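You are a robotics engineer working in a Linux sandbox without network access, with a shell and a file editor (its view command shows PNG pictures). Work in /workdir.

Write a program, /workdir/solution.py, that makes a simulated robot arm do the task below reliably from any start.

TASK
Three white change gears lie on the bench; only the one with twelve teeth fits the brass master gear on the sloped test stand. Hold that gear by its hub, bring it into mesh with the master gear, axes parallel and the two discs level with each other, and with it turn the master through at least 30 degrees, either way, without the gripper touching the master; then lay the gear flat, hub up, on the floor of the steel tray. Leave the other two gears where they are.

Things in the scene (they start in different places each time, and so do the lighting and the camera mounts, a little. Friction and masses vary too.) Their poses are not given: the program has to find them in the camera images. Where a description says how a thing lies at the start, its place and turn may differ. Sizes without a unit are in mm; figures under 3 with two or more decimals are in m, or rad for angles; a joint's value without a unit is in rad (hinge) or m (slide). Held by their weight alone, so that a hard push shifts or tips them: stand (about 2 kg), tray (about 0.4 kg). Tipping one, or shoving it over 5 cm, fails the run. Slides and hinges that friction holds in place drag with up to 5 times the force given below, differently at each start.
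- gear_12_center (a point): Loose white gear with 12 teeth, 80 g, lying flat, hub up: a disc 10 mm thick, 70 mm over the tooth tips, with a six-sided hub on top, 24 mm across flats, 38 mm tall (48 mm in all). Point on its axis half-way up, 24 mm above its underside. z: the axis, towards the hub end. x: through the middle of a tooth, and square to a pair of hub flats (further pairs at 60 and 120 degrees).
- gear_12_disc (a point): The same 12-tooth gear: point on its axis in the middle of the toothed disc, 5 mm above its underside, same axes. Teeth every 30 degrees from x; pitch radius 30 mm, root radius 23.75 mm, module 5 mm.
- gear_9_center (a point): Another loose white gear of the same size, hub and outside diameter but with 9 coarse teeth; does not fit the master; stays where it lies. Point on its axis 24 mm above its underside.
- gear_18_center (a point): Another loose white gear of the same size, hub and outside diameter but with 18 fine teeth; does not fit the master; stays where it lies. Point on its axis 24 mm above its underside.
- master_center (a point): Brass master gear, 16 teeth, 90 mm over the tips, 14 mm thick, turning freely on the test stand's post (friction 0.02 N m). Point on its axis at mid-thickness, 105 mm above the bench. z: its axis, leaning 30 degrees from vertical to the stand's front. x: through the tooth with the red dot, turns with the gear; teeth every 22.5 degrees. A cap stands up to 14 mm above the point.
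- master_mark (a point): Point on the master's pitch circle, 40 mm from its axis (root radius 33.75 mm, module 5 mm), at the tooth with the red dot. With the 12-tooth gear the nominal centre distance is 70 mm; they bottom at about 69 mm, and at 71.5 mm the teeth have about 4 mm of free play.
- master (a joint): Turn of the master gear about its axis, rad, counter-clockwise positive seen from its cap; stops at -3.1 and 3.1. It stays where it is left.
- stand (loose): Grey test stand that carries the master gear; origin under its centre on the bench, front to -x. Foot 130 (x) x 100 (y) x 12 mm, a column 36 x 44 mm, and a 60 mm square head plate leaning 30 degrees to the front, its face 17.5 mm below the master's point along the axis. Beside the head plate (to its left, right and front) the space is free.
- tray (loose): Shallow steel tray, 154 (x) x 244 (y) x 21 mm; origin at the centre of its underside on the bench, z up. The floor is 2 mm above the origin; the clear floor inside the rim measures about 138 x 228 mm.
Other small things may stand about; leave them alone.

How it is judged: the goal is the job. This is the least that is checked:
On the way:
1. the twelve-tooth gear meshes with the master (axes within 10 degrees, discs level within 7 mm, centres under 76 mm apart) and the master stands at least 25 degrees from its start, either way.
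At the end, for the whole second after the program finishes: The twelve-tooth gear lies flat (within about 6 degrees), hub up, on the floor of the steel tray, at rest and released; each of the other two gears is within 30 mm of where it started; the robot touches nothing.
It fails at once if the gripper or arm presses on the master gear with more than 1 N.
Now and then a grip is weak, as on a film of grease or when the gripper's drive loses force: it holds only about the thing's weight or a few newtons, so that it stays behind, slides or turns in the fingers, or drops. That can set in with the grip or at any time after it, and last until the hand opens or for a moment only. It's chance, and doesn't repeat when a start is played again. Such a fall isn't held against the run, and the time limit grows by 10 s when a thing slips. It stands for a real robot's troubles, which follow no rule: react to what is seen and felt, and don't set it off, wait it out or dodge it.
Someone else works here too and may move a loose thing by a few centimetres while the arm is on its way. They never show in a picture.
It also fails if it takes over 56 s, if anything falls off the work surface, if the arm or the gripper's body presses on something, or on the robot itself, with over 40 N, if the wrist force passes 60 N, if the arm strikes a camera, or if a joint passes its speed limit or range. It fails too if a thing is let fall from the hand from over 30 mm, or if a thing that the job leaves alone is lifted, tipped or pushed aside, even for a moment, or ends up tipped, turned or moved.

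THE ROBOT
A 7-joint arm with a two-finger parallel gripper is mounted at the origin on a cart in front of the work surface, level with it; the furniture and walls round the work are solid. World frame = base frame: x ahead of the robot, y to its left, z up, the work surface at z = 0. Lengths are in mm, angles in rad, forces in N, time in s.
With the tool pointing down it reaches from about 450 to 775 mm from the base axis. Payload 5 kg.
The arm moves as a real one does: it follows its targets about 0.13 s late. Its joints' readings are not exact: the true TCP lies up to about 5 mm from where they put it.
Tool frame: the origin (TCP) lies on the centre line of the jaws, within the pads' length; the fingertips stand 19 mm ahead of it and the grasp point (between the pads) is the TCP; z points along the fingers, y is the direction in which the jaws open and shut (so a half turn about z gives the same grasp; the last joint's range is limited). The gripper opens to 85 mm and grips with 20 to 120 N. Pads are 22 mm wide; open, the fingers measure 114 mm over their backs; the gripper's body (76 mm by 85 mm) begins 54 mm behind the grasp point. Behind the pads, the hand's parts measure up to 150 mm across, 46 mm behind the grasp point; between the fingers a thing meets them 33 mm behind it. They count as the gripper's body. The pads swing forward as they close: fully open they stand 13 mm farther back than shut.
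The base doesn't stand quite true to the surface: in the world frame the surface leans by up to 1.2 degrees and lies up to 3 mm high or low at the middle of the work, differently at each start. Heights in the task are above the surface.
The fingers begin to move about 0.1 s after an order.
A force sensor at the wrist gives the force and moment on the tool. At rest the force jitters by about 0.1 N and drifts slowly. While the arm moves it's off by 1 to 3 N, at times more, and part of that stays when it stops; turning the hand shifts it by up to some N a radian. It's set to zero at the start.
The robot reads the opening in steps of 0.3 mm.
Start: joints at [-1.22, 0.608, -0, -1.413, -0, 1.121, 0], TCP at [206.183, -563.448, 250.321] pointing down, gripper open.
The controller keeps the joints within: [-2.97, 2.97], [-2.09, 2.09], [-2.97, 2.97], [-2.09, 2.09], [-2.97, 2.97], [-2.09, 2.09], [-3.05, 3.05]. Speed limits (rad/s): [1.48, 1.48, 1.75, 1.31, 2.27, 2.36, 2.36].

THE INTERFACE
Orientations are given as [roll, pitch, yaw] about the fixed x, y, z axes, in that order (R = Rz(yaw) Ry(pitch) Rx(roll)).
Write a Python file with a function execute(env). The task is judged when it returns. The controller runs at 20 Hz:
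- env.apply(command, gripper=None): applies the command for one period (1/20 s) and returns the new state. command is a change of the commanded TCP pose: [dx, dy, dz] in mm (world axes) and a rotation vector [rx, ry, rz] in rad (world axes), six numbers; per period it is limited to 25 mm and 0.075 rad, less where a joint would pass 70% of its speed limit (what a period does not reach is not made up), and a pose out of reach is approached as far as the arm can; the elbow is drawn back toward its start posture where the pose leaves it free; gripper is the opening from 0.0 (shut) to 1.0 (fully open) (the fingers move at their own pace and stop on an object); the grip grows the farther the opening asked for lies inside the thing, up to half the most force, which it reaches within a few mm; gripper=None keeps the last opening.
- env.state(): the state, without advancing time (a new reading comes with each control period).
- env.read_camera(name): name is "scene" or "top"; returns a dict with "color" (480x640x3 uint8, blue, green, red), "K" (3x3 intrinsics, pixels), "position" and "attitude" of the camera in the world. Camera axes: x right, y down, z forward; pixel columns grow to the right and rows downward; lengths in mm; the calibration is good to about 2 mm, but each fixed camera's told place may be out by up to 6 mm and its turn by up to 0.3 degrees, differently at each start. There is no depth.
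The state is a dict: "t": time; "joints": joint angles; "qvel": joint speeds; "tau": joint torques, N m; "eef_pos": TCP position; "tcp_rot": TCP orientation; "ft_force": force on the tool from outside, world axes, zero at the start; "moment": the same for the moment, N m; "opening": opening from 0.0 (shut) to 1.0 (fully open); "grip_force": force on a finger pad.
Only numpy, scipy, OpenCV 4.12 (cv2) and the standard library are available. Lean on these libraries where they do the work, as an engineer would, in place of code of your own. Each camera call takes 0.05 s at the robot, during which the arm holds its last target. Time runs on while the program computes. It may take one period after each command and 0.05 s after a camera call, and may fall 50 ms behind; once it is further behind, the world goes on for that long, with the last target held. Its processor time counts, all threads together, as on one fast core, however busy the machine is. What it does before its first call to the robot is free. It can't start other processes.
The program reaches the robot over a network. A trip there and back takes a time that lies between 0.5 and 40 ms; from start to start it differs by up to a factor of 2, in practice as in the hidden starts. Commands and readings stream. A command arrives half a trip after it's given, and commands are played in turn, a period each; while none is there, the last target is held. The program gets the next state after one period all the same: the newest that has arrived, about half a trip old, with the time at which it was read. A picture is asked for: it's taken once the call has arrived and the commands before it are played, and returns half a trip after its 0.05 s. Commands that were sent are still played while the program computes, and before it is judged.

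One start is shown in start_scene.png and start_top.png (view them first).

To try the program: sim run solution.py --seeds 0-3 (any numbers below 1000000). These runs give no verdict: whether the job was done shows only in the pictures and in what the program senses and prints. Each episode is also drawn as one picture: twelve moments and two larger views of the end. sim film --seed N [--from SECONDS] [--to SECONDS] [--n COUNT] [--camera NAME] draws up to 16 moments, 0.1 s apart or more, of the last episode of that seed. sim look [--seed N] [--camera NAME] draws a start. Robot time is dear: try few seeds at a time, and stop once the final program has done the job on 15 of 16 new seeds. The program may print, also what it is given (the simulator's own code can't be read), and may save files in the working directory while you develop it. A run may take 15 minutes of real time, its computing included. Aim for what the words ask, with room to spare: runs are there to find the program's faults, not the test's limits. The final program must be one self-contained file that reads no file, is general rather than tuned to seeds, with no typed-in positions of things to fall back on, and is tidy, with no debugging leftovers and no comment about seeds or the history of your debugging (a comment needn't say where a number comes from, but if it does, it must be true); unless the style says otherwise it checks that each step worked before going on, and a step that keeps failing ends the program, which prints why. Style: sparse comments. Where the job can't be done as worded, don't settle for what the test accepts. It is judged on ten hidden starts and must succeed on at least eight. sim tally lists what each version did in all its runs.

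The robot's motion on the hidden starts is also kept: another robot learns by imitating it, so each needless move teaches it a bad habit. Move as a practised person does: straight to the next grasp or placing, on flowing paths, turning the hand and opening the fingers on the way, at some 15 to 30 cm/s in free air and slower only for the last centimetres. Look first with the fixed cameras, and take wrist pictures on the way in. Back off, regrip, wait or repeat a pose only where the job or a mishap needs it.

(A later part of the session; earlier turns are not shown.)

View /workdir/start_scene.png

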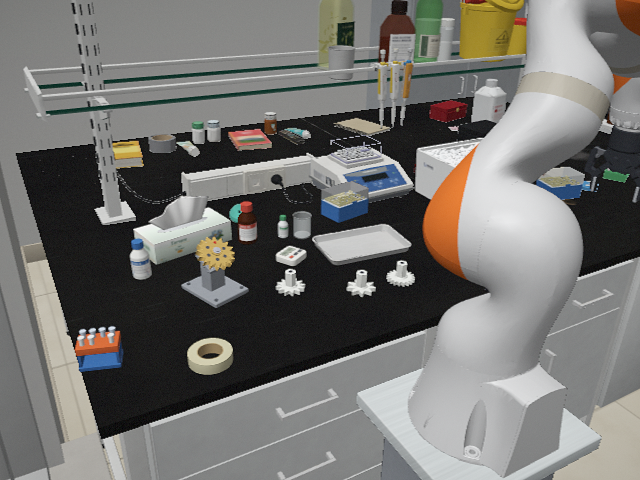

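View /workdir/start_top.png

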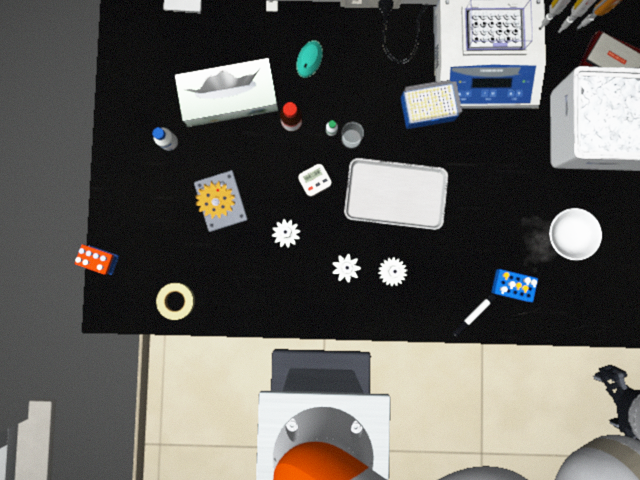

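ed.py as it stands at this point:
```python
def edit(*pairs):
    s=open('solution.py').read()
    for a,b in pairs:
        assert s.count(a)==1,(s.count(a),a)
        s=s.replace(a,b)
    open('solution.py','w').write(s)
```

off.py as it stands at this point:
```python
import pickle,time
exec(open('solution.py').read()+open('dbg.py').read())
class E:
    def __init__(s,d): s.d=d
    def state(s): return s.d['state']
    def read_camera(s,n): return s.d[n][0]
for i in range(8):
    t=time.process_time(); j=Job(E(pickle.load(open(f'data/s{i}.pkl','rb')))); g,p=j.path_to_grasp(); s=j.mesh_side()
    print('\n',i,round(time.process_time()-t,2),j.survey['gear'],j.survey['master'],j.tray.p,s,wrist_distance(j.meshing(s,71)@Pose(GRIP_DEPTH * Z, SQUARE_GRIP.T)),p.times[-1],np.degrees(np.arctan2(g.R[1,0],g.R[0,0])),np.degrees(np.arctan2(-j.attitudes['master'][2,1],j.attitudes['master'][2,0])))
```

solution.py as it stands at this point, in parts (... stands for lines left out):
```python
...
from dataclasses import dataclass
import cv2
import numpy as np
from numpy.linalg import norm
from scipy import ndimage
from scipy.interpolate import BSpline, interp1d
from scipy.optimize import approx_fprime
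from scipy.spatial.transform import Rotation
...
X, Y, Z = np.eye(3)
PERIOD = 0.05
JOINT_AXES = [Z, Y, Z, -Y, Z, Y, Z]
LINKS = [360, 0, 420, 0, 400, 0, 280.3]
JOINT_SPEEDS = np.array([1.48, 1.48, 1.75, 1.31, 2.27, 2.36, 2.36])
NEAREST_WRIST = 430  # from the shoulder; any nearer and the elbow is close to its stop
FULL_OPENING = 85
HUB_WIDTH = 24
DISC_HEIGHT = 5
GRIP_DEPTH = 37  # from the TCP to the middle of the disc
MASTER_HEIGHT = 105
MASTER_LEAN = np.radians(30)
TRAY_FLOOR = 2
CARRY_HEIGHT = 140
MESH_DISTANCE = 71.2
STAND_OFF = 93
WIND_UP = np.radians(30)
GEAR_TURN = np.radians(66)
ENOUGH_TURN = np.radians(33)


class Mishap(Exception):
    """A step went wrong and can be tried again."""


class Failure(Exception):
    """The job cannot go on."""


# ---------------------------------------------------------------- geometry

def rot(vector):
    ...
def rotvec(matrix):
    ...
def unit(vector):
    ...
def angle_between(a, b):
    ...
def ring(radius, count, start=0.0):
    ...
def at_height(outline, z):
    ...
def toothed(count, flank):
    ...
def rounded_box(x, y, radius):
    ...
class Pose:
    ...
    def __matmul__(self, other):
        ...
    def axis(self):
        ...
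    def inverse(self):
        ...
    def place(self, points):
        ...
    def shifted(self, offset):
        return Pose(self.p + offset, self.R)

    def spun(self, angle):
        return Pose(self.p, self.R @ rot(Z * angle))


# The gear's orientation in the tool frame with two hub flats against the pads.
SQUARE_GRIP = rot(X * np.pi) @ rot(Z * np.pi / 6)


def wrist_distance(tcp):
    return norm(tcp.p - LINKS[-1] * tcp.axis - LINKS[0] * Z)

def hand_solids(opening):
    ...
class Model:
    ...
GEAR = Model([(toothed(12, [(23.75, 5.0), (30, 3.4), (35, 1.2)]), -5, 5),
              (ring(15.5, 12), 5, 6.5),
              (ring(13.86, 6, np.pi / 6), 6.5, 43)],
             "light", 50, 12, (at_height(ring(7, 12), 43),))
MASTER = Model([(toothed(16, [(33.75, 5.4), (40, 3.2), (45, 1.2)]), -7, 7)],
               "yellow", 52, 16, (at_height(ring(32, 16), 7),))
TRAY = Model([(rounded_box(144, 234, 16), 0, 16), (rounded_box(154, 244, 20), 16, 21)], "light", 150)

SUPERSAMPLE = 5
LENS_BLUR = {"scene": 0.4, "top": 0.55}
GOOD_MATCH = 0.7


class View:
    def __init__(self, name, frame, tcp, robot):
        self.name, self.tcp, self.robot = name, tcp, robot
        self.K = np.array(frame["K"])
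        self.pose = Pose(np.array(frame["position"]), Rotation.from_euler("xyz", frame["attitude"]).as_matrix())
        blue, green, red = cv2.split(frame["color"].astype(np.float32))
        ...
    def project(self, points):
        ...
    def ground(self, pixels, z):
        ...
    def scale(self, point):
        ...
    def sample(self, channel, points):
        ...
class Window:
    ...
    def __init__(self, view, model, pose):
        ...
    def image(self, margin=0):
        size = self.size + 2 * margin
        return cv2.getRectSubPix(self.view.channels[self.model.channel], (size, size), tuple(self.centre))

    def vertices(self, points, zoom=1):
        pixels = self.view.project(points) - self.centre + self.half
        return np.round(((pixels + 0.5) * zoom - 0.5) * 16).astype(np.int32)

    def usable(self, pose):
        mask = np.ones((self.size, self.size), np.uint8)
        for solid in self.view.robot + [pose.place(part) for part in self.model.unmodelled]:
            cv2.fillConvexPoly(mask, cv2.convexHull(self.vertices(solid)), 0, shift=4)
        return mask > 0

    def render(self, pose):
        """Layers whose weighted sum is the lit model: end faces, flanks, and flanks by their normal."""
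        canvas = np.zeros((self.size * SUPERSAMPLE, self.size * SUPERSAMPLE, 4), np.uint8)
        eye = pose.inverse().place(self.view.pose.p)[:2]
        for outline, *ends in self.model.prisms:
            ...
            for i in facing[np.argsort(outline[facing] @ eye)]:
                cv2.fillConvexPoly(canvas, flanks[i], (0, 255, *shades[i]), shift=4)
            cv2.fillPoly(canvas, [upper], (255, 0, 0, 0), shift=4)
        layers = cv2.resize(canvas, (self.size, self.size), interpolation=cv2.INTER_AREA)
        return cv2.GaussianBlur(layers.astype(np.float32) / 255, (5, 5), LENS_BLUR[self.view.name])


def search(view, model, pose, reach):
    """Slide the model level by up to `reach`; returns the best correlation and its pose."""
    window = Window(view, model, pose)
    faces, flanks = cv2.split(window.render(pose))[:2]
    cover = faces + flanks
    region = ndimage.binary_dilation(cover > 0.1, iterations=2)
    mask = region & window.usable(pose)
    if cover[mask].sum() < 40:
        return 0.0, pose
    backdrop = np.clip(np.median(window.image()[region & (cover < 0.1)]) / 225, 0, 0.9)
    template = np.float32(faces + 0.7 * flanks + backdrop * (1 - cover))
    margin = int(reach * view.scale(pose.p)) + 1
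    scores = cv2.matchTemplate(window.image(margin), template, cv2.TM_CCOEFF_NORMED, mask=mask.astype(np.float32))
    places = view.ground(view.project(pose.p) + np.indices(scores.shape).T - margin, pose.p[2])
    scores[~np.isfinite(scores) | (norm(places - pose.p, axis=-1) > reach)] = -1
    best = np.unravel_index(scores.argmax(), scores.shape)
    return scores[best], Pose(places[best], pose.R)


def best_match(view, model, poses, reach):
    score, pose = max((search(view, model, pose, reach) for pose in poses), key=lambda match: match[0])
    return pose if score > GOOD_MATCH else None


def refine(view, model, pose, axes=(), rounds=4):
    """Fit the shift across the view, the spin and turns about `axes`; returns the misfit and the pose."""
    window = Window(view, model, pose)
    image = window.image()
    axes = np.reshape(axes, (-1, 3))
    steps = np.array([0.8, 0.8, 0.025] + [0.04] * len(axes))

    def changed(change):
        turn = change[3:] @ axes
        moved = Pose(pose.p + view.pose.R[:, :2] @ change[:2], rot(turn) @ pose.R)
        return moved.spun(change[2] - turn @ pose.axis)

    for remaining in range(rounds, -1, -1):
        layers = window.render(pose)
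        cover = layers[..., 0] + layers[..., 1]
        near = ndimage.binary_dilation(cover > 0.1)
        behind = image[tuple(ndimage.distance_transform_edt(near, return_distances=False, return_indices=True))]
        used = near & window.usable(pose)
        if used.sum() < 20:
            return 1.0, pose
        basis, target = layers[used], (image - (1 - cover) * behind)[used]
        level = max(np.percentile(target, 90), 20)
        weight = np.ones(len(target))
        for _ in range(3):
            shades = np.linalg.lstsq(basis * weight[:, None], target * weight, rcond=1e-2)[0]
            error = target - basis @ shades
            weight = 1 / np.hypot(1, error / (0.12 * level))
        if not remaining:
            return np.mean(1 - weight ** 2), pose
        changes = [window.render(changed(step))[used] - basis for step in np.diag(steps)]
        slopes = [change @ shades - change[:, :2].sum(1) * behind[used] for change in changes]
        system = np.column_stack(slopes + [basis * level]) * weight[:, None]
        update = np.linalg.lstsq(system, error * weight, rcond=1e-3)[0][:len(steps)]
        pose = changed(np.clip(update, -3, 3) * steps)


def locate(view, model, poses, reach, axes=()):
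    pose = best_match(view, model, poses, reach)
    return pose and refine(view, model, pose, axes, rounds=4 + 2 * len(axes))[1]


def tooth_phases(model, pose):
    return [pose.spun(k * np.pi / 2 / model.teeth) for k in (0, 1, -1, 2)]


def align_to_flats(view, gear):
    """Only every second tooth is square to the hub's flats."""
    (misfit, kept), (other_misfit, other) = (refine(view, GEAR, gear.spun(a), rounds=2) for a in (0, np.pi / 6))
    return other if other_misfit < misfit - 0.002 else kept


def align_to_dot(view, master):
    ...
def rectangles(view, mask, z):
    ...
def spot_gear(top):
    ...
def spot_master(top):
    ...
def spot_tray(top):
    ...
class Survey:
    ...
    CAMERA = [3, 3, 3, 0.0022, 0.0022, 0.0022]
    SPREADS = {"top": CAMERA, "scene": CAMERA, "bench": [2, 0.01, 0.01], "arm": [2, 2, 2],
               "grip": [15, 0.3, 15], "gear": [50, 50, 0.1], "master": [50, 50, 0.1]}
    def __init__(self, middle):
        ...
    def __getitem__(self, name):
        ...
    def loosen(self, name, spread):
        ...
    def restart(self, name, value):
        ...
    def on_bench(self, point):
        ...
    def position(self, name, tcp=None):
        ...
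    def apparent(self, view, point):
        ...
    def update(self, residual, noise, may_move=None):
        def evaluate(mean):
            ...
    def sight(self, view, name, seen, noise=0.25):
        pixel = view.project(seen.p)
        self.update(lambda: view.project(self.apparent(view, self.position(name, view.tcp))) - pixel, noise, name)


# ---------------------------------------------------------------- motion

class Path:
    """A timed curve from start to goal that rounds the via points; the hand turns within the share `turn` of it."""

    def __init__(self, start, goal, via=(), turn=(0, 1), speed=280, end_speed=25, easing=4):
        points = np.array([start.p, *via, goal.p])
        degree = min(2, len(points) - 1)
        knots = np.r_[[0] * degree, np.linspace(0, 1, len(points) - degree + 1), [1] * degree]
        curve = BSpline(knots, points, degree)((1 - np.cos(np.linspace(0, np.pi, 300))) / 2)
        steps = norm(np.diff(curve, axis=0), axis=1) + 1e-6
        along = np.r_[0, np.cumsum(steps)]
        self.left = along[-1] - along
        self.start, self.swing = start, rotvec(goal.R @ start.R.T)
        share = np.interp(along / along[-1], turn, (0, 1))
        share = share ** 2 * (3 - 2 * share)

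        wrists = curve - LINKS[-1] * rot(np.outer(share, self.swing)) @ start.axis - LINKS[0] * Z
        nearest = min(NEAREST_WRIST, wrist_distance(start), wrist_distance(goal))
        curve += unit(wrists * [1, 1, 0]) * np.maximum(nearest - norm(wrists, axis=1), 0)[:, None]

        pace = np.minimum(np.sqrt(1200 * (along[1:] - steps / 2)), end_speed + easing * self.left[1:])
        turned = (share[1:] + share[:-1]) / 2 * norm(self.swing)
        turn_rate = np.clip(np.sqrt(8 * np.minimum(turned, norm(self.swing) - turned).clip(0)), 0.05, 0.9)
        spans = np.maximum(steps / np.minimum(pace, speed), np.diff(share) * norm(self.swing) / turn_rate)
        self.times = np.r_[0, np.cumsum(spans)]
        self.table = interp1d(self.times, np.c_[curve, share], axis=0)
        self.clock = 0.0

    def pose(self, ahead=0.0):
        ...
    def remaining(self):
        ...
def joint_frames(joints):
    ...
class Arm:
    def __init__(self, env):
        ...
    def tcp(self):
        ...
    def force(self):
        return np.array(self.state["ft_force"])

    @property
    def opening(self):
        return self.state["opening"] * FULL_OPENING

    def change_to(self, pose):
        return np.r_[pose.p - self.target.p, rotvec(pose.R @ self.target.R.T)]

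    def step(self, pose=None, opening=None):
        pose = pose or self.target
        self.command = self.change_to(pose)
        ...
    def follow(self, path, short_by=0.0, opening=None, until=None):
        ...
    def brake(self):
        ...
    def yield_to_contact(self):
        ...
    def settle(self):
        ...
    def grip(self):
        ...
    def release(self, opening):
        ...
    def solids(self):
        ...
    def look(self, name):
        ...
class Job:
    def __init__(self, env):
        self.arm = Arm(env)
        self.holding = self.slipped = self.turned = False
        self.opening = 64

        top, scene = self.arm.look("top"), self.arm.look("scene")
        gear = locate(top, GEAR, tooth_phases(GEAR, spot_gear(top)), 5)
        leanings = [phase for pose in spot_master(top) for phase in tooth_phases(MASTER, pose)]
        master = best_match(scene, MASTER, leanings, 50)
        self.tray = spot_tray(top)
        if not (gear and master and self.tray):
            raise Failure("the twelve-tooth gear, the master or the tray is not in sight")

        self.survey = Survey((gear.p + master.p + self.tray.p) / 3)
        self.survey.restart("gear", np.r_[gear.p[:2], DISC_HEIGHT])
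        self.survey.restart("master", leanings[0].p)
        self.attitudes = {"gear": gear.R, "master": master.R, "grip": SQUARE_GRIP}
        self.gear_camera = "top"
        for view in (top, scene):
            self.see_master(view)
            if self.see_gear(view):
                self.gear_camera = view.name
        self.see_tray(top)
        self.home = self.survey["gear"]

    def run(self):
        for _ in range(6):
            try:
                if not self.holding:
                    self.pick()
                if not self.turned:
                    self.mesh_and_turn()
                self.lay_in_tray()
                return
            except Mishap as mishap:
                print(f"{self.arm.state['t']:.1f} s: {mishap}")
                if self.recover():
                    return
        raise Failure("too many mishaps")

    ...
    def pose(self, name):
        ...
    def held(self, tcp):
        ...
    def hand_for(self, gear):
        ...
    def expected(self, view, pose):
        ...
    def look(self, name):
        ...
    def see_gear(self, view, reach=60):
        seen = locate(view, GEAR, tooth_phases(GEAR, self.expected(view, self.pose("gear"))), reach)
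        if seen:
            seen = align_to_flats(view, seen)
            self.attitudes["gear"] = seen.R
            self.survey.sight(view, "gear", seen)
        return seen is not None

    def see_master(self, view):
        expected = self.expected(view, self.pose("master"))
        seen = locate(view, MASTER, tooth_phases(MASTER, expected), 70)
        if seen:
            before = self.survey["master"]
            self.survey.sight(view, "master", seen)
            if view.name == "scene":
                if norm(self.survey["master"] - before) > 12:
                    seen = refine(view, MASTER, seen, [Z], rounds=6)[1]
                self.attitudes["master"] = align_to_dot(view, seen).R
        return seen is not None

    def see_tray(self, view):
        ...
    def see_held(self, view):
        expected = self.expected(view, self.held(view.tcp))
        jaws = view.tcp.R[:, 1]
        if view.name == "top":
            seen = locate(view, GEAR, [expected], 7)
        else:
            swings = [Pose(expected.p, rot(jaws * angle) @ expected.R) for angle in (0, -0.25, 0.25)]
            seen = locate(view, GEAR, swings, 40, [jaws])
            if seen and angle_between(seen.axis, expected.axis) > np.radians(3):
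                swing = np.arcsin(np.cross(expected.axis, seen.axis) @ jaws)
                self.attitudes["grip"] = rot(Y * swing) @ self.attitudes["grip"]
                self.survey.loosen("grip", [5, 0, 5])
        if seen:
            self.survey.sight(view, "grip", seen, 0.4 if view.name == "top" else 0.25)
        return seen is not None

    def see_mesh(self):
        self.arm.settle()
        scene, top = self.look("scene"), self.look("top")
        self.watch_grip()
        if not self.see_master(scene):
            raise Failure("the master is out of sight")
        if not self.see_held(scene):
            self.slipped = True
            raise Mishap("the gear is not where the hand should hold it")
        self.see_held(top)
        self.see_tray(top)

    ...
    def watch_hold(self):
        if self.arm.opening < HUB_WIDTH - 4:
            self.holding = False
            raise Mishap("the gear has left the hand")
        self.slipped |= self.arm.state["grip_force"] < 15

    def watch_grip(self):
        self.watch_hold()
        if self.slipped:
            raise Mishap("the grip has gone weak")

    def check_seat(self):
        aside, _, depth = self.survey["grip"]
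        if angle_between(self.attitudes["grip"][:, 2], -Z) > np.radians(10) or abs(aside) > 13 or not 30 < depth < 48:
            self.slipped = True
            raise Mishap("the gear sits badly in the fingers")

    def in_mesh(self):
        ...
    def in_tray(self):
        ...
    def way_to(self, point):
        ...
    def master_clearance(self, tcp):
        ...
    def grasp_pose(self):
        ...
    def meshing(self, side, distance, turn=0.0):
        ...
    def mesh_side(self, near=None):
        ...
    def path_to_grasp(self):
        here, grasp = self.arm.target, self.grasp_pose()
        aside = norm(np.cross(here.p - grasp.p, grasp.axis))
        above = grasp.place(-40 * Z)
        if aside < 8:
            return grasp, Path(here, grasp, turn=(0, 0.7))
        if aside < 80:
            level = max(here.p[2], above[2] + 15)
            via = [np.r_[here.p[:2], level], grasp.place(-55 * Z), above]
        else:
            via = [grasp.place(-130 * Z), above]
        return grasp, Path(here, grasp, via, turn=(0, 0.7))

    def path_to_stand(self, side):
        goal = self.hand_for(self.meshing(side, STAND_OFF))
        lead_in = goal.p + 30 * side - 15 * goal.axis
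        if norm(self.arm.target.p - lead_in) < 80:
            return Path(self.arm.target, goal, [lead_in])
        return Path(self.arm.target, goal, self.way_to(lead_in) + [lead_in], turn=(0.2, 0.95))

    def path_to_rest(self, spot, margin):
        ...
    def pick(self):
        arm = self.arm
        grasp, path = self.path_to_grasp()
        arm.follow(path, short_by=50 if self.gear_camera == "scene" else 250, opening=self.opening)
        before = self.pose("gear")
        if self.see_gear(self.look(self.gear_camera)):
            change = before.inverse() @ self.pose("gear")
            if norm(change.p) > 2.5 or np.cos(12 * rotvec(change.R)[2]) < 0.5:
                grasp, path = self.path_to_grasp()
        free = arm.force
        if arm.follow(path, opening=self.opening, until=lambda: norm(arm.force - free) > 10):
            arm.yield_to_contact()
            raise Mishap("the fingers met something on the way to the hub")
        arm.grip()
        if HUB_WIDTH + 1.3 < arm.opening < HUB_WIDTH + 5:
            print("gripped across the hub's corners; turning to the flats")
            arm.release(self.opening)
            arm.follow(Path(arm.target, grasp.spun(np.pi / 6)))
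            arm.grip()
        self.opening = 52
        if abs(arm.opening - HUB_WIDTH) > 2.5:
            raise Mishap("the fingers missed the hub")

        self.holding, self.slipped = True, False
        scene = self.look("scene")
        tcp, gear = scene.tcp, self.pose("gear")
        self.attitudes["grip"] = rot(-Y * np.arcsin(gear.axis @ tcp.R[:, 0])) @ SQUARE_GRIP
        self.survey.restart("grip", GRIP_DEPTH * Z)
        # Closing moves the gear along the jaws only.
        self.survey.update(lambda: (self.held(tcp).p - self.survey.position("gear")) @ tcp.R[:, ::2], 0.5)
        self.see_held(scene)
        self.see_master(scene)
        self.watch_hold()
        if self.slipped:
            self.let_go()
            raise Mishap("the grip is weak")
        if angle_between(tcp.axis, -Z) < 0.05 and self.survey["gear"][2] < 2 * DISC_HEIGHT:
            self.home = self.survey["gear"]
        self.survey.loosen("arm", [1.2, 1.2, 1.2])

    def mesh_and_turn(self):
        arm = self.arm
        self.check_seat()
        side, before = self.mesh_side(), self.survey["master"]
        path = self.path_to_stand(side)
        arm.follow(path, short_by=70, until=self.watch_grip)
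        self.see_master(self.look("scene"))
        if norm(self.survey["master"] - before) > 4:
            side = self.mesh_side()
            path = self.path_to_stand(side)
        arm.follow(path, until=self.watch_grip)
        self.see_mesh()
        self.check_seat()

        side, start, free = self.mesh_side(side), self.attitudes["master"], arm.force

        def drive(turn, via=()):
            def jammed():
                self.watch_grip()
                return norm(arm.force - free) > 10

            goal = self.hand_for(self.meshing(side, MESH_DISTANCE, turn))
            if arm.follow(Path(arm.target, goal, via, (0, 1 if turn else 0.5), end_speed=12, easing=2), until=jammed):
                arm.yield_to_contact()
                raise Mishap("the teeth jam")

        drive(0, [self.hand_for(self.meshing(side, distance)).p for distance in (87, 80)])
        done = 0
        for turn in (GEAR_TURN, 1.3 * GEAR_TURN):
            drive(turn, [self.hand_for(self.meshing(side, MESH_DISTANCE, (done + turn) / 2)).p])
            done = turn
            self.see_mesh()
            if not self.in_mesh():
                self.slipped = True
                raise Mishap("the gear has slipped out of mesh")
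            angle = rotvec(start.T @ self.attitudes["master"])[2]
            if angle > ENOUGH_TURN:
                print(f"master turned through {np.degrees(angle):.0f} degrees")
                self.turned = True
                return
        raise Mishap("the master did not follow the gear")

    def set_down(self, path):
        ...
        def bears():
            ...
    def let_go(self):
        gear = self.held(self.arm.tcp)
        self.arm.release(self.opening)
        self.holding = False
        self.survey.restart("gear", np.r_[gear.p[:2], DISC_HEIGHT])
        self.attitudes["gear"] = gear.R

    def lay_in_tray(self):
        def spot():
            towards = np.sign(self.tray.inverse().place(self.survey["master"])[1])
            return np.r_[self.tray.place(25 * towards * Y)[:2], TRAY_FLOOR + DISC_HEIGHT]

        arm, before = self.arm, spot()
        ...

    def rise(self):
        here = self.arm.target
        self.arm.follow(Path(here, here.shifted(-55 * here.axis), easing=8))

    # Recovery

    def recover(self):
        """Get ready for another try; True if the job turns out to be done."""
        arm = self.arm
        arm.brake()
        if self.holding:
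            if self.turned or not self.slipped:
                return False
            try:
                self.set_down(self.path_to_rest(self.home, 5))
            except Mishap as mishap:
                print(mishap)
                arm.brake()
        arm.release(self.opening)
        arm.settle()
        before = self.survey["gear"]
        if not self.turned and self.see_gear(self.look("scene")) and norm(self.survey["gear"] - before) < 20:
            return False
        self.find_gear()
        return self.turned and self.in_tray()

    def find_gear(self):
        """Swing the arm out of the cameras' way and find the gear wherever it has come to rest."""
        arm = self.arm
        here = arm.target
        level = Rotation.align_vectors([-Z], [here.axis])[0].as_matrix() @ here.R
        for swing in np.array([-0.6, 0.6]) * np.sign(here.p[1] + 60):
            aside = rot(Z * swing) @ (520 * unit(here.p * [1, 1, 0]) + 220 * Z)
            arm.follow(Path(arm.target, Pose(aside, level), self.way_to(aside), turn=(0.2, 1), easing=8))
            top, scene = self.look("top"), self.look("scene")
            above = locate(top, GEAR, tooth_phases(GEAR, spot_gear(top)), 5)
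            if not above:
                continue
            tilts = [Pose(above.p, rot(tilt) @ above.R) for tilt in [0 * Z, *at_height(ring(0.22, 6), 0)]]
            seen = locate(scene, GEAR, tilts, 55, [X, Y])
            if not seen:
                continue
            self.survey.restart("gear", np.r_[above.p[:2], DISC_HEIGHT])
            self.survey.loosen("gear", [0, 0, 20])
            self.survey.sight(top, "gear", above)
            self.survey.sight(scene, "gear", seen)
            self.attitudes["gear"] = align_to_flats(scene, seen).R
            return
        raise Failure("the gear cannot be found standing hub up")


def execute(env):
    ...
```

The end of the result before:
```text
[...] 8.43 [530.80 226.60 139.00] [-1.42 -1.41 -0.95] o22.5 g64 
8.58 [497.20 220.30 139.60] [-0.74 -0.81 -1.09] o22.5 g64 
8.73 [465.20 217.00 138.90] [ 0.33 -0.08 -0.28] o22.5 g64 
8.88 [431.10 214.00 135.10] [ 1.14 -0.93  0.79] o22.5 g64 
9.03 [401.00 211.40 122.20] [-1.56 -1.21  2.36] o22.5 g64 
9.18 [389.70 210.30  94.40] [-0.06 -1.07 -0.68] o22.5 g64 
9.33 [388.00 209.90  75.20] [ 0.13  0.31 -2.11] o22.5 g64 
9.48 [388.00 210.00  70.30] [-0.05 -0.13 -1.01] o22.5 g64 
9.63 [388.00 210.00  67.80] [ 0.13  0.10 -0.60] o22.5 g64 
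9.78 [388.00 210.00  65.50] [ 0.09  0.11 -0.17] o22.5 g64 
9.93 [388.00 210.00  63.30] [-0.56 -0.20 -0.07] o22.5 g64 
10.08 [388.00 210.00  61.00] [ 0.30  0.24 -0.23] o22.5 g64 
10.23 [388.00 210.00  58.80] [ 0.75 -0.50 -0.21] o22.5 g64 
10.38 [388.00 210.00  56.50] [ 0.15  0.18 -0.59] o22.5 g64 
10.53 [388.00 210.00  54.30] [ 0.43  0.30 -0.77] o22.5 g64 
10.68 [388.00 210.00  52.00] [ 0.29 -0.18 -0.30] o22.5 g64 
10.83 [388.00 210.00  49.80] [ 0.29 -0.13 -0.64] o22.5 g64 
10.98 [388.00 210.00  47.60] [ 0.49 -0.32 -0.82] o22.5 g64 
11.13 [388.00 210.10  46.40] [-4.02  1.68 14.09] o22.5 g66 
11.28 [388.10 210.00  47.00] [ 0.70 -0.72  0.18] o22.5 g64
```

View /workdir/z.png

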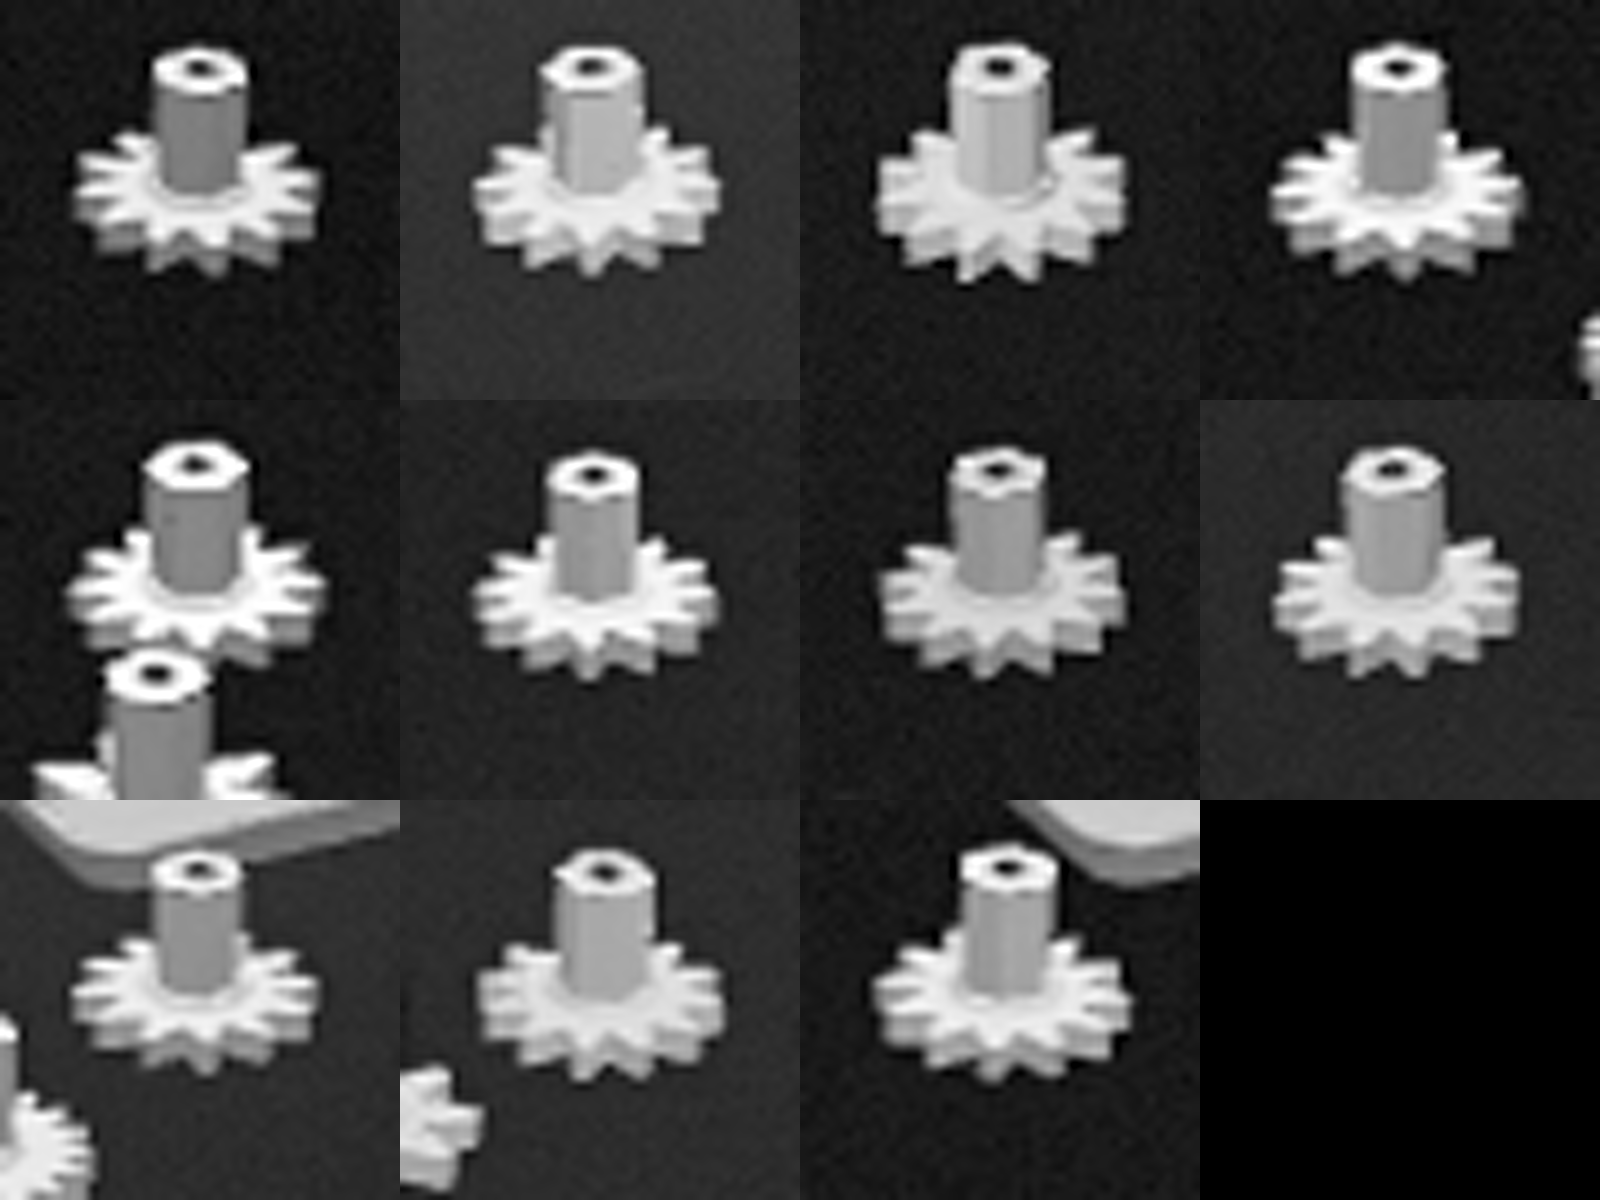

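```bash
cd /workdir; python3 - <<'E'
from ed import edit
edit(('''    (misfit, kept), (other_misfit, other) = (refine(view, GEAR, gear.spun(a), rounds=2) for a in (0, np.pi / 6))
    return other if other_misfit < misfit - 0.002 else kept
''','''    window = Window(view, GEAR, gear)
    image = window.image()
    behind = fill_behind(image, window.render(gear))[1]
    hub = gear.place(np.r_[at_height(ring(17, 12), 7), at_height(ring(17, 12), 44)])
    used = window.covered([hub]) & window.usable(gear)

    def misfit(pose):
        layers = window.render(pose)[used]
        target = image[used] - (1 - coverage(layers)) * behind[used]
        error = target - layers @ np.linalg.lstsq(layers, target, rcond=1e-3)[0]
        return np.log1p((error / 25) ** 2).sum()

    return min((refine(view, GEAR, gear.spun(angle), rounds=2) for angle in (0, np.pi / 6)), key=misfit)
'''),
('''    def usable(self, pose):
        mask = np.ones((self.size, self.size), np.uint8)
        for solid in self.view.robot + [pose.place(part) for part in self.model.unmodelled]:
            cv2.fillConvexPoly(mask, cv2.convexHull(self.vertices(solid)), 0, shift=4)
        return mask > 0
''','''    def covered(self, solids):
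        mask = np.zeros((self.size, self.size), np.uint8)
        for solid in solids:
            cv2.fillConvexPoly(mask, cv2.convexHull(self.vertices(solid)), 1, shift=4)
        return mask > 0

    def usable(self, pose):
        return ~self.covered(self.view.robot + [pose.place(part) for part in self.model.unmodelled])
'''),
('''def search(view''','''def coverage(layers):
    return layers[..., 0] + layers[..., 1]


def fill_behind(image, layers):
    """The model's pixels, and the image with those filled in from round about."""
    near = ndimage.binary_dilation(coverage(layers) > 0.1)
    return near, image[tuple(ndimage.distance_transform_edt(near, return_distances=False, return_indices=True))]


def search(view'''),
('''; returns the misfit and the pose."""''','''."""'''),
('''    for remaining in range(rounds, -1, -1):
        layers = window.render(pose)
        cover = layers[..., 0] + layers[..., 1]
        near = ndimage.binary_dilation(cover > 0.1)
        behind = image[tuple(ndimage.distance_transform_edt(near, return_distances=False, return_indices=True))]
''','''    for _ in range(rounds):
        layers = window.render(pose)
        near, behind = fill_behind(image, layers)
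'''),
('''            return 1.0, pose
        basis, target = layers[used], (image - (1 - cover) * behind)[used]
''','''            break
        basis, target = layers[used], (image - (1 - coverage(layers)) * behind)[used]
'''),
('''        if not remaining:
            return np.mean(1 - weight ** 2), pose
''',''),
('change[:, :2].sum(1) * behind','coverage(change) * behind'),
('''-3, 3) * steps)
''','''-3, 3) * steps)
    return pose
'''),
('''def locate(view, model, poses, reach, axes=()):
    pose = best_match(view, model, poses, reach)
    return pose and refine(view, model, pose, axes, rounds=4 + 2 * len(axes))[1]''','''def locate(view, model, poses, reach, axes=(), least=GOOD_MATCH):
    pose = best_match(view, model, poses, reach, least)
    return pose and refine(view, model, pose, axes, rounds=4 + 2 * len(axes))'''),
('def best_match(view, model, poses, reach):','def best_match(view, model, poses, reach, least=GOOD_MATCH):'),
('if score > GOOD_MATCH','if score > least'),
('[Z], rounds=6)[1]','[Z], rounds=6)'),
('GOOD_MATCH = 0.7\n','GOOD_MATCH = 0.7\nCLUTTERED_MATCH = 0.5\n'),
('swings, 40, [jaws])','swings, 40, [jaws], CLUTTERED_MATCH)'),
('tilts, 55, [X, Y])','tilts, 55, [X, Y], CLUTTERED_MATCH)'),
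('''        if not self.see_held(scene):
            self.slipped = True
            raise Mishap("the gear is not where the hand should hold it")
        self.see_held(top)
''','''        if not any([self.see_held(scene), self.see_held(top)]):
            raise BadSeat("the gear is not where the hand should hold it")
'''),
('''            self.slipped = True
            raise Mishap("the gear sits badly''','''            raise BadSeat("the gear sits badly'''),
('''                self.slipped = True
                raise Mishap("the gear has slipped out''','''                raise BadSeat("the gear has slipped out'''),
('''class Failure(''','''class BadSeat(Mishap):
    """The gear has to be put down and gripped afresh."""


class Failure('''),
('''        self.slipped |= self.arm.state["grip_force"] < 15
''','''        self.slipped |= self.arm.weak
'''),
('''        if self.slipped:
            raise Mishap("the grip has gone weak")
''','''        if self.arm.weak:
            self.survey.loosen("grip", [3, 0, 8])
            raise Mishap("the grip has gone weak")
'''),
('''        if self.slipped:
            self.let_go()''','''        if arm.weak:
            self.let_go()'''),
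('''    def change_to(''','''    @property
    def weak(self):
        return self.state["grip_force"] < 20

    def change_to('''),
('''        self.see_mesh()
        self.check_seat()
''','''        self.see_mesh()
        self.check_seat()
        self.slipped = False
'''),
('if self.recover():','if self.recover(isinstance(mishap, BadSeat)):'),
('def recover(self):','def recover(self, regrip):'),
('''            if self.turned or not self.slipped:
                return False
''','''            if not (regrip or arm.weak):
                return False
            self.slipped = True
'''),
('''        if norm(self.arm.target.p - lead_in) < 80:
''','''        if norm(self.arm.target.p - goal.p) < 40:
            return Path(self.arm.target, goal, turn=(0.5, 1))
        if norm(self.arm.target.p - lead_in) < 80:
'''),
('''            level = max(here.p[2], above[2] + 15)
            via = [np.r_[here.p[:2], level], grasp.place(-55 * Z), above]
''','''            rise = [np.r_[here.p[:2], above[2] + 5]] if here.p[2] < above[2] - 8 else []
            via = rise + [above, grasp.place(-25 * Z)]
'''),
('short_by=50 if','short_by=60 if'),
('''        steps = norm(np.diff(curve, axis=0), axis=1) + 1e-6
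        along = np.r_[0, np.cumsum(steps)]
        self.left = along[-1] - along
''','''        along = arc_length(curve)
'''),
('''        pace = np.minimum(''','''        along = arc_length(curve)
        steps, self.left = np.diff(along), along[-1] - along
        pace = np.minimum('''),
('''class Path:''','''def arc_length(curve):
    return np.r_[0, np.cumsum(norm(np.diff(curve, axis=0), axis=1) + 1e-6)]


class Path:'''),
('''        seen = locate(view, GEAR, tooth_phases(GEAR, self.expected(view, self.pose("gear"))), reach)
        if seen:
            seen = align_to_flats(view, seen)
''','''        expected = self.expected(view, self.pose("gear"))
        seen = locate(view, GEAR, tooth_phases(GEAR, expected), reach)
        if seen:
            if not self.flats_known or differs(seen, expected):
                seen = align_to_flats(view, seen)
'''),
('self.holding = self.slipped = self.turned = False','self.holding = self.slipped = self.turned = self.flats_known = False'),
('''        self.home = self.survey["gear"]

    def run''','''        self.flats_known = True
        self.home = self.survey["gear"]

    def run'''),
('''        if self.see_gear(self.look(self.gear_camera)):
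            change = before.inverse() @ self.pose("gear")
            if norm(change.p) > 2.5 or np.cos(12 * rotvec(change.R)[2]) < 0.5:
                grasp, path = self.path_to_grasp()
''','''        if self.see_gear(self.look(self.gear_camera)) and differs(before, self.pose("gear")):
            grasp, path = self.path_to_grasp()
'''),
('''# The gear's orientation in''','''def differs(a, b):
    return norm(a.p - b.p) > 3 or norm(rotvec(a.R.T @ b.R)) > np.radians(5)


# The gear's orientation in'''),
)
E
python3 - <<'E'
s=open('/workdir/dbg.py').read()
s=s.replace('poses, reach):','poses, reach, least=GOOD_MATCH):').replace('score > GOOD_MATCH','score > least')
a=s.index('def align_to_flats');b=s.index('_sm=')
s=s[:a]+s[b:]+'''_fg=Job.find_gear
def _f(self):
    _fg(self); print('\\n found',self.survey['gear'],self.attitudes['gear'][:,2],'master',self.survey['master'])
Job.find_gear=_f
'''
open('/workdir/dbg.py','w').write(s)
E
cat > inj.py <<'E'

_apply=_Rec.apply
_phase={}
for _n in ('mesh_and_turn','lay_in_tray'):
    def _w(f,n):
        def g(self): _phase.setdefault(n,self.arm.state['t']); return f(self)
        return g
    setattr(Job,_n,_w(getattr(Job,_n),_n))
def _ap(s,c,gripper=None):
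    n,dt=PLAN[int(abs(s.pics[0][1]['position'][0])*1000)]
    k=getattr(s,'k',0)
    if n in _phase and s.env.state()['t']>_phase[n]+dt and k<7:
        s.k=k+1; gripper=(26/85 if k<6 else 0) if gripper is None else gripper
    return _apply(s,c,gripper)
_Rec.apply=_ap
E
python3 off.py | grep -v '^\[' | cut -c1-30; echo "PLAN={378809:('x',0),425668:('mesh_and_turn',0.15),434583:('mesh_and_turn',0.9),379446:('mesh_and_turn',3.9),391604:('lay_in_tray',1.0),407293:('mesh_and_turn',1.7)}" > plan.py; cat solution.py dbg.py rec.py plan.py inj.py > dev.py; time sim run dev.py --seeds 12,10,13,14,15,17
```

```text
 0 0.25 [458.1  62.8   5. ] [5
 1 0.24 [450.25  81.13   5.  ]
 2 0.26 [456.69  -8.84   4.99]
 3 0.24 [404.75 145.77   5.  ]
 4 0.24 [489.15 -49.91   5.  ]
 5 0.24 [432.     4.22   5.  ]
 6 0.24 [ 539.16 -111.84    5.
 7 0.25 [515.65   3.13   4.99]
seed 12: ran (15.02 s, 0.55 s of it while the program computed)
  peaks (forces smoothed over 0.04 s; joint_speed as a share of its limit): {'wrist_N': 16.59, 'joint_speed': 0.53}
  printed:
    [tg 0.92 0][sm 0.95 8][tm 0.95 0][tg 0.97 0][sm 0.94 8][sg 0.94 5][sg 0.95 0][sg 0.96 2][sm 0.97 0][sm 0.97 0][sm 0.97 0][sg 0.69 2][tg 0.98 2]
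     t 6.3 dist 94.4 level -0.1 tilt 0.0 grip [-0.31  0.02 36.91] arm [-0.03 -1.95 -0.11] q [ 0.17  0.52  0.07 -2.01 -0.08  0.1   0.58]
    [sm 0.90 0][sg 0.83 6][tg 0.00 0]
     t 9.1 dist 71.1 level 0.4 tilt 0.0 grip [ 2.35  0.01 36.82] arm [-0.61 -1.78 -0.85] q [ 0.34  0.51 -0.07 -2.03  0.42  0.08  1.31]
    master turned through 43 degrees
    [st 0.85 13]
     landed True [-0.03 -0.06 -2.34]
    [sg 0.79 13]done: the gear lies in the tray
    rec 378809
seed 10: ran (31.07 s, 0.84 s of it while the program computed)
  peaks (forces smoothed over 0.04 s; joint_speed as a share of its limit): {'wrist_N': 27.25, 'joint_speed': 0.53}
  printed:
    [tg 0.96 0][sm 0.87 10][tm 0.93 0][tg 0.97 0][sm 0.88 10][sg 0.98 0][sg 0.98 0][sg 0.96 2][sm 0.96 0]4.8 s: the grip has gone weak
    
     landed True [-1.29 -0.57 21.41]
    [sg 0.98 0][sg 0.98 0][sg 0.99 0][sm 0.97 0]6.8 s: the grip has gone weak
    
     landed False [-0.01  0.   -8.98]
    [sg 0.98 0][sg 0.98 0][sg 0.99 0][sm 0.97 0][sm 0.97 0][sm 0.97 0][sg 0.77 2][tg 0.98 0]
     t 11.6 dist 94.0 level 0.2 tilt 0.0 grip [-1.17  0.01 36.87] arm [-0.5  -1.52  0.  ] q [ 0.53  0.57 -0.24 -1.95 -0.31  0.14  1.45]
    13.6 s: the grip has gone weak
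    
     landed True [ 0.04  0.02 -7.32]
    [sg 0.98 2][sg 0.98 0][sg 0.98 0][sm 0.97 0][sm 0.97 0][sm 0.97 0][sg 0.76 5][tg 0.97 0]
     t 21.7 dist 94.1 level 0.2 tilt 0.0 grip [-0.04  0.03 37.58] arm [-0.4  -2.31  0.6 ] q [ 0.52  0.57 -0.22 -1.95 -0.4   0.15  1.54]
    [sm 0.96 0][sg 0.88 0][tg 0.80 0]
     t 24.5 dist 71.3 level -0.0 tilt 0.0 grip [ 0.74  0.01 36.75] arm [-0.28 -2.22 -0.2 ] q [ 0.72  0.61 -0.41 -1.94  0.15  0.15  2.24]
    master turned through 45 degrees
    [st 0.84 7]
     landed True [-0.01  0.02 -8.28]
    [sg 0.81 6]done: the gear lies in the tray
    rec 425668
seed 13: ran (22.34 s, 0.74 s of it while the program computed)
  peaks (forces smoothed over 0.04 s; joint_speed as a share of its limit): {'wrist_N': 18.1, 'joint_speed': 0.52}; upsets: ['gear_12 was moved 32 mm at 2.1 s']
  printed:
    [tg 0.94 0][sm 0.93 11][tm 0.95 0][tg 0.97 0][sm 0.93 9][sg 0.94 3][sg 0.88 33][sg 0.95 0][sm 0.97 0]5.4 s: the grip has gone weak
    the gear has left the hand
    [sg 0.18 35][tg 0.92 0][sg 0.94 11]
     found [540.32   3.99   4.72] [ 0. -0.  1.] master [606.47 309.83 105.  ]
    [sg 0.98 0][sg 0.98 3][sm 0.97 0][sm 0.97 0][sm 0.97 0][sg 0.90 0][tg 0.96 3]
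     t 13.2 dist 94.3 level -0.8 tilt 0.0 grip [-2.86  0.01 36.81] arm [ 1.08 -1.56 -0.58] q [ 0.35  0.67 -0.   -1.77 -0.08  0.18  1.08]
    [sm 0.87 0][sg 0.86 5][tg 0.81 0]
     t 16.0 dist 71.3 level 0.1 tilt 0.0 grip [-3.52 -0.   36.98] arm [ 1.16 -1.83 -0.21] q [ 0.53  0.67 -0.18 -1.78  0.35  0.18  1.9 ]
    master turned through 49 degrees
    [st 0.86 0]
     landed True [ 0.03  0.02 -7.85]
    [sg 0.86 0]done: the gear lies in the tray
    rec 434583
seed 14: ran (24.61 s, 0.78 s of it while the program computed)
  peaks (forces smoothed over 0.04 s; joint_speed as a share of its limit): {'wrist_N': 21.71, 'joint_speed': 0.53}
  printed:
    [tg 0.95 0][sm 0.93 0][tm 0.93 0][tg 0.97 0][sm 0.91 2][sg 0.95 5][sg 0.98 0][sg 0.98 0][sm 0.97 0][sm 0.97 0][sm 0.97 0][sg 0.98 5][tg 0.99 0]
     t 7.0 dist 93.7 level 1.0 tilt 0.0 grip [ 1.47 -0.01 37.59] arm [-0.08 -0.48  0.96] q [ 0.63  0.59 -0.1  -1.98 -0.21  0.06  1.46]
    8.9 s: the grip has gone weak
    
     landed True [-0.03 -0.03 13.01]
    [sg 0.96 7][sg 0.99 0][sg 0.96 0][sm 0.97 0][sm 0.97 0][sm 0.97 0][sg 0.97 0][tg 0.99 0]
     t 15.5 dist 93.6 level 0.4 tilt 0.0 grip [ 1.15  0.02 37.26] arm [-0.17 -0.65  1.29] q [ 0.62  0.59 -0.09 -1.98 -0.29  0.05  1.55]
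    [sm 0.91 0][sg 0.92 5][tg 0.80 2]
     t 18.2 dist 71.0 level 0.7 tilt 0.1 grip [ 3.36 -0.02 35.08] arm [-0.39 -0.16 -0.06] q [ 0.76  0.6  -0.2  -1.97  0.26  0.07  2.21]
    master turned through 43 degrees
    [st 0.88 0]
     landed True [-0.02 -0.01 -3.57]
    [sg 0.77 7]done: the gear lies in the tray
    rec 379446
seed 15: ran (21.62 s, 0.72 s of it while the program computed)
  peaks (forces smoothed over 0.04 s; joint_speed as a share of its limit): {'wrist_N': 24.91, 'joint_speed': 0.52}
  printed:
    [tg 0.92 0][sm 0.91 13][tm 0.96 0][tg 0.98 0][sm 0.94 11][sg 0.95 10][sg 0.98 0][sg 0.96 5][sm 0.97 0][sm 0.97 0][sm 0.97 0][sg 0.92 5][tg 0.97 2]
     t 6.8 dist 96.2 level 1.4 tilt 0.0 grip [ 3.96  0.   38.37] arm [-0.89 -1.87  0.47] q [ 0.6   0.66 -0.21 -1.81  0.02  0.17  1.3 ]
    [sm 0.88 0][sg 0.88 5][tg 0.00 0]
     t 9.6 dist 71.4 level 0.1 tilt 0.0 grip [ 3.04 -0.05 38.11] arm [-0.71 -2.36  0.56] q [ 0.76  0.7  -0.37 -1.77  0.35  0.21  2.21]
    master turned through 49 degrees
    11.1 s: the gear has left the hand
    [tg 0.93 0][sg 0.96 13]
     found [565.52  58.01   4.97] [-0.01 -0.02  1.  ] master [597.47 339.28 105.  ]
    [sg 0.97 0][sg 0.98 0][sm 0.96 0][st 0.92 0]
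     landed True [ 0.01 -0.13 -6.89]
    [sg 0.87 0]done: the gear lies in the tray
    rec 391604
seed 17: ran (29.2 s, 0.79 s of it while the program computed)
  peaks (forces smoothed over 0.04 s; joint_speed as a share of its limit): {'wrist_N': 21.57, 'joint_speed': 0.53}
  printed:
    [tg 0.96 2][sm 0.95 20][tm 0.95 0][tg 0.98 0][sm 0.91 21][sg 0.94 0][sg 0.98 0][sg 0.99 0][sm 0.97 0][sm 0.97 0]6.5 s: the grip has gone weak
    the gear has left the hand
    [sg 0.14 36][tg 0.94 0][sg 0.86 16]
     found [549.76 204.75   4.99] [-0.01 -0.02  1.  ] master [538.52 290.63 105.  ]
    [sg 0.88 0][sg 0.83 2][sm 0.97 0]12.4 s: the gear sits badly in the fingers
    
     landed True [-0.01 -0.02 -5.69]
    [sg 0.97 0][sg 0.98 0][sg 0.99 0][sm 0.97 0][sm 0.97 0][sm 0.97 0][sg 0.97 0][tg 0.98 0]
     t 20.1 dist 93.6 level -0.5 tilt 0.0 grip [-0.7   0.02 36.92] arm [-0.34 -1.26 -0.61] q [ 0.33  0.57  0.02 -1.96 -0.03  0.09  0.96]
    [sm 0.95 0][sg 0.92 6][tg 0.00 0]
     t 22.8 dist 71.3 level 0.3 tilt 0.0 grip [ 2.92 -0.02 35.66] arm [-1.1  -0.19 -2.07] q [ 0.49  0.57 -0.12 -1.97  0.41  0.1   1.75]
    master turned through 40 degrees
    [st 0.90 0]
     landed True [ 0.03 -0.16 -7.23]
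    [sg 0.82 0]done: the gear lies in the tray
    rec 407293
seed 10 drawn, picture: /workdir/pics/film_27_10.png
seed 12 drawn, picture: /workdir/pics/film_27_12.png
seed 13 drawn, picture: /workdir/pics/film_27_13.png
seed 14 drawn, picture: /workdir/pics/film_27_14.png
seed 15 drawn, picture: /workdir/pics/film_27_15.png
seed 17 drawn, picture: /workdir/pics/film_27_17.png
6 run

real	1m4.802s
user	0m0.020s
sys	0m0.008s
```

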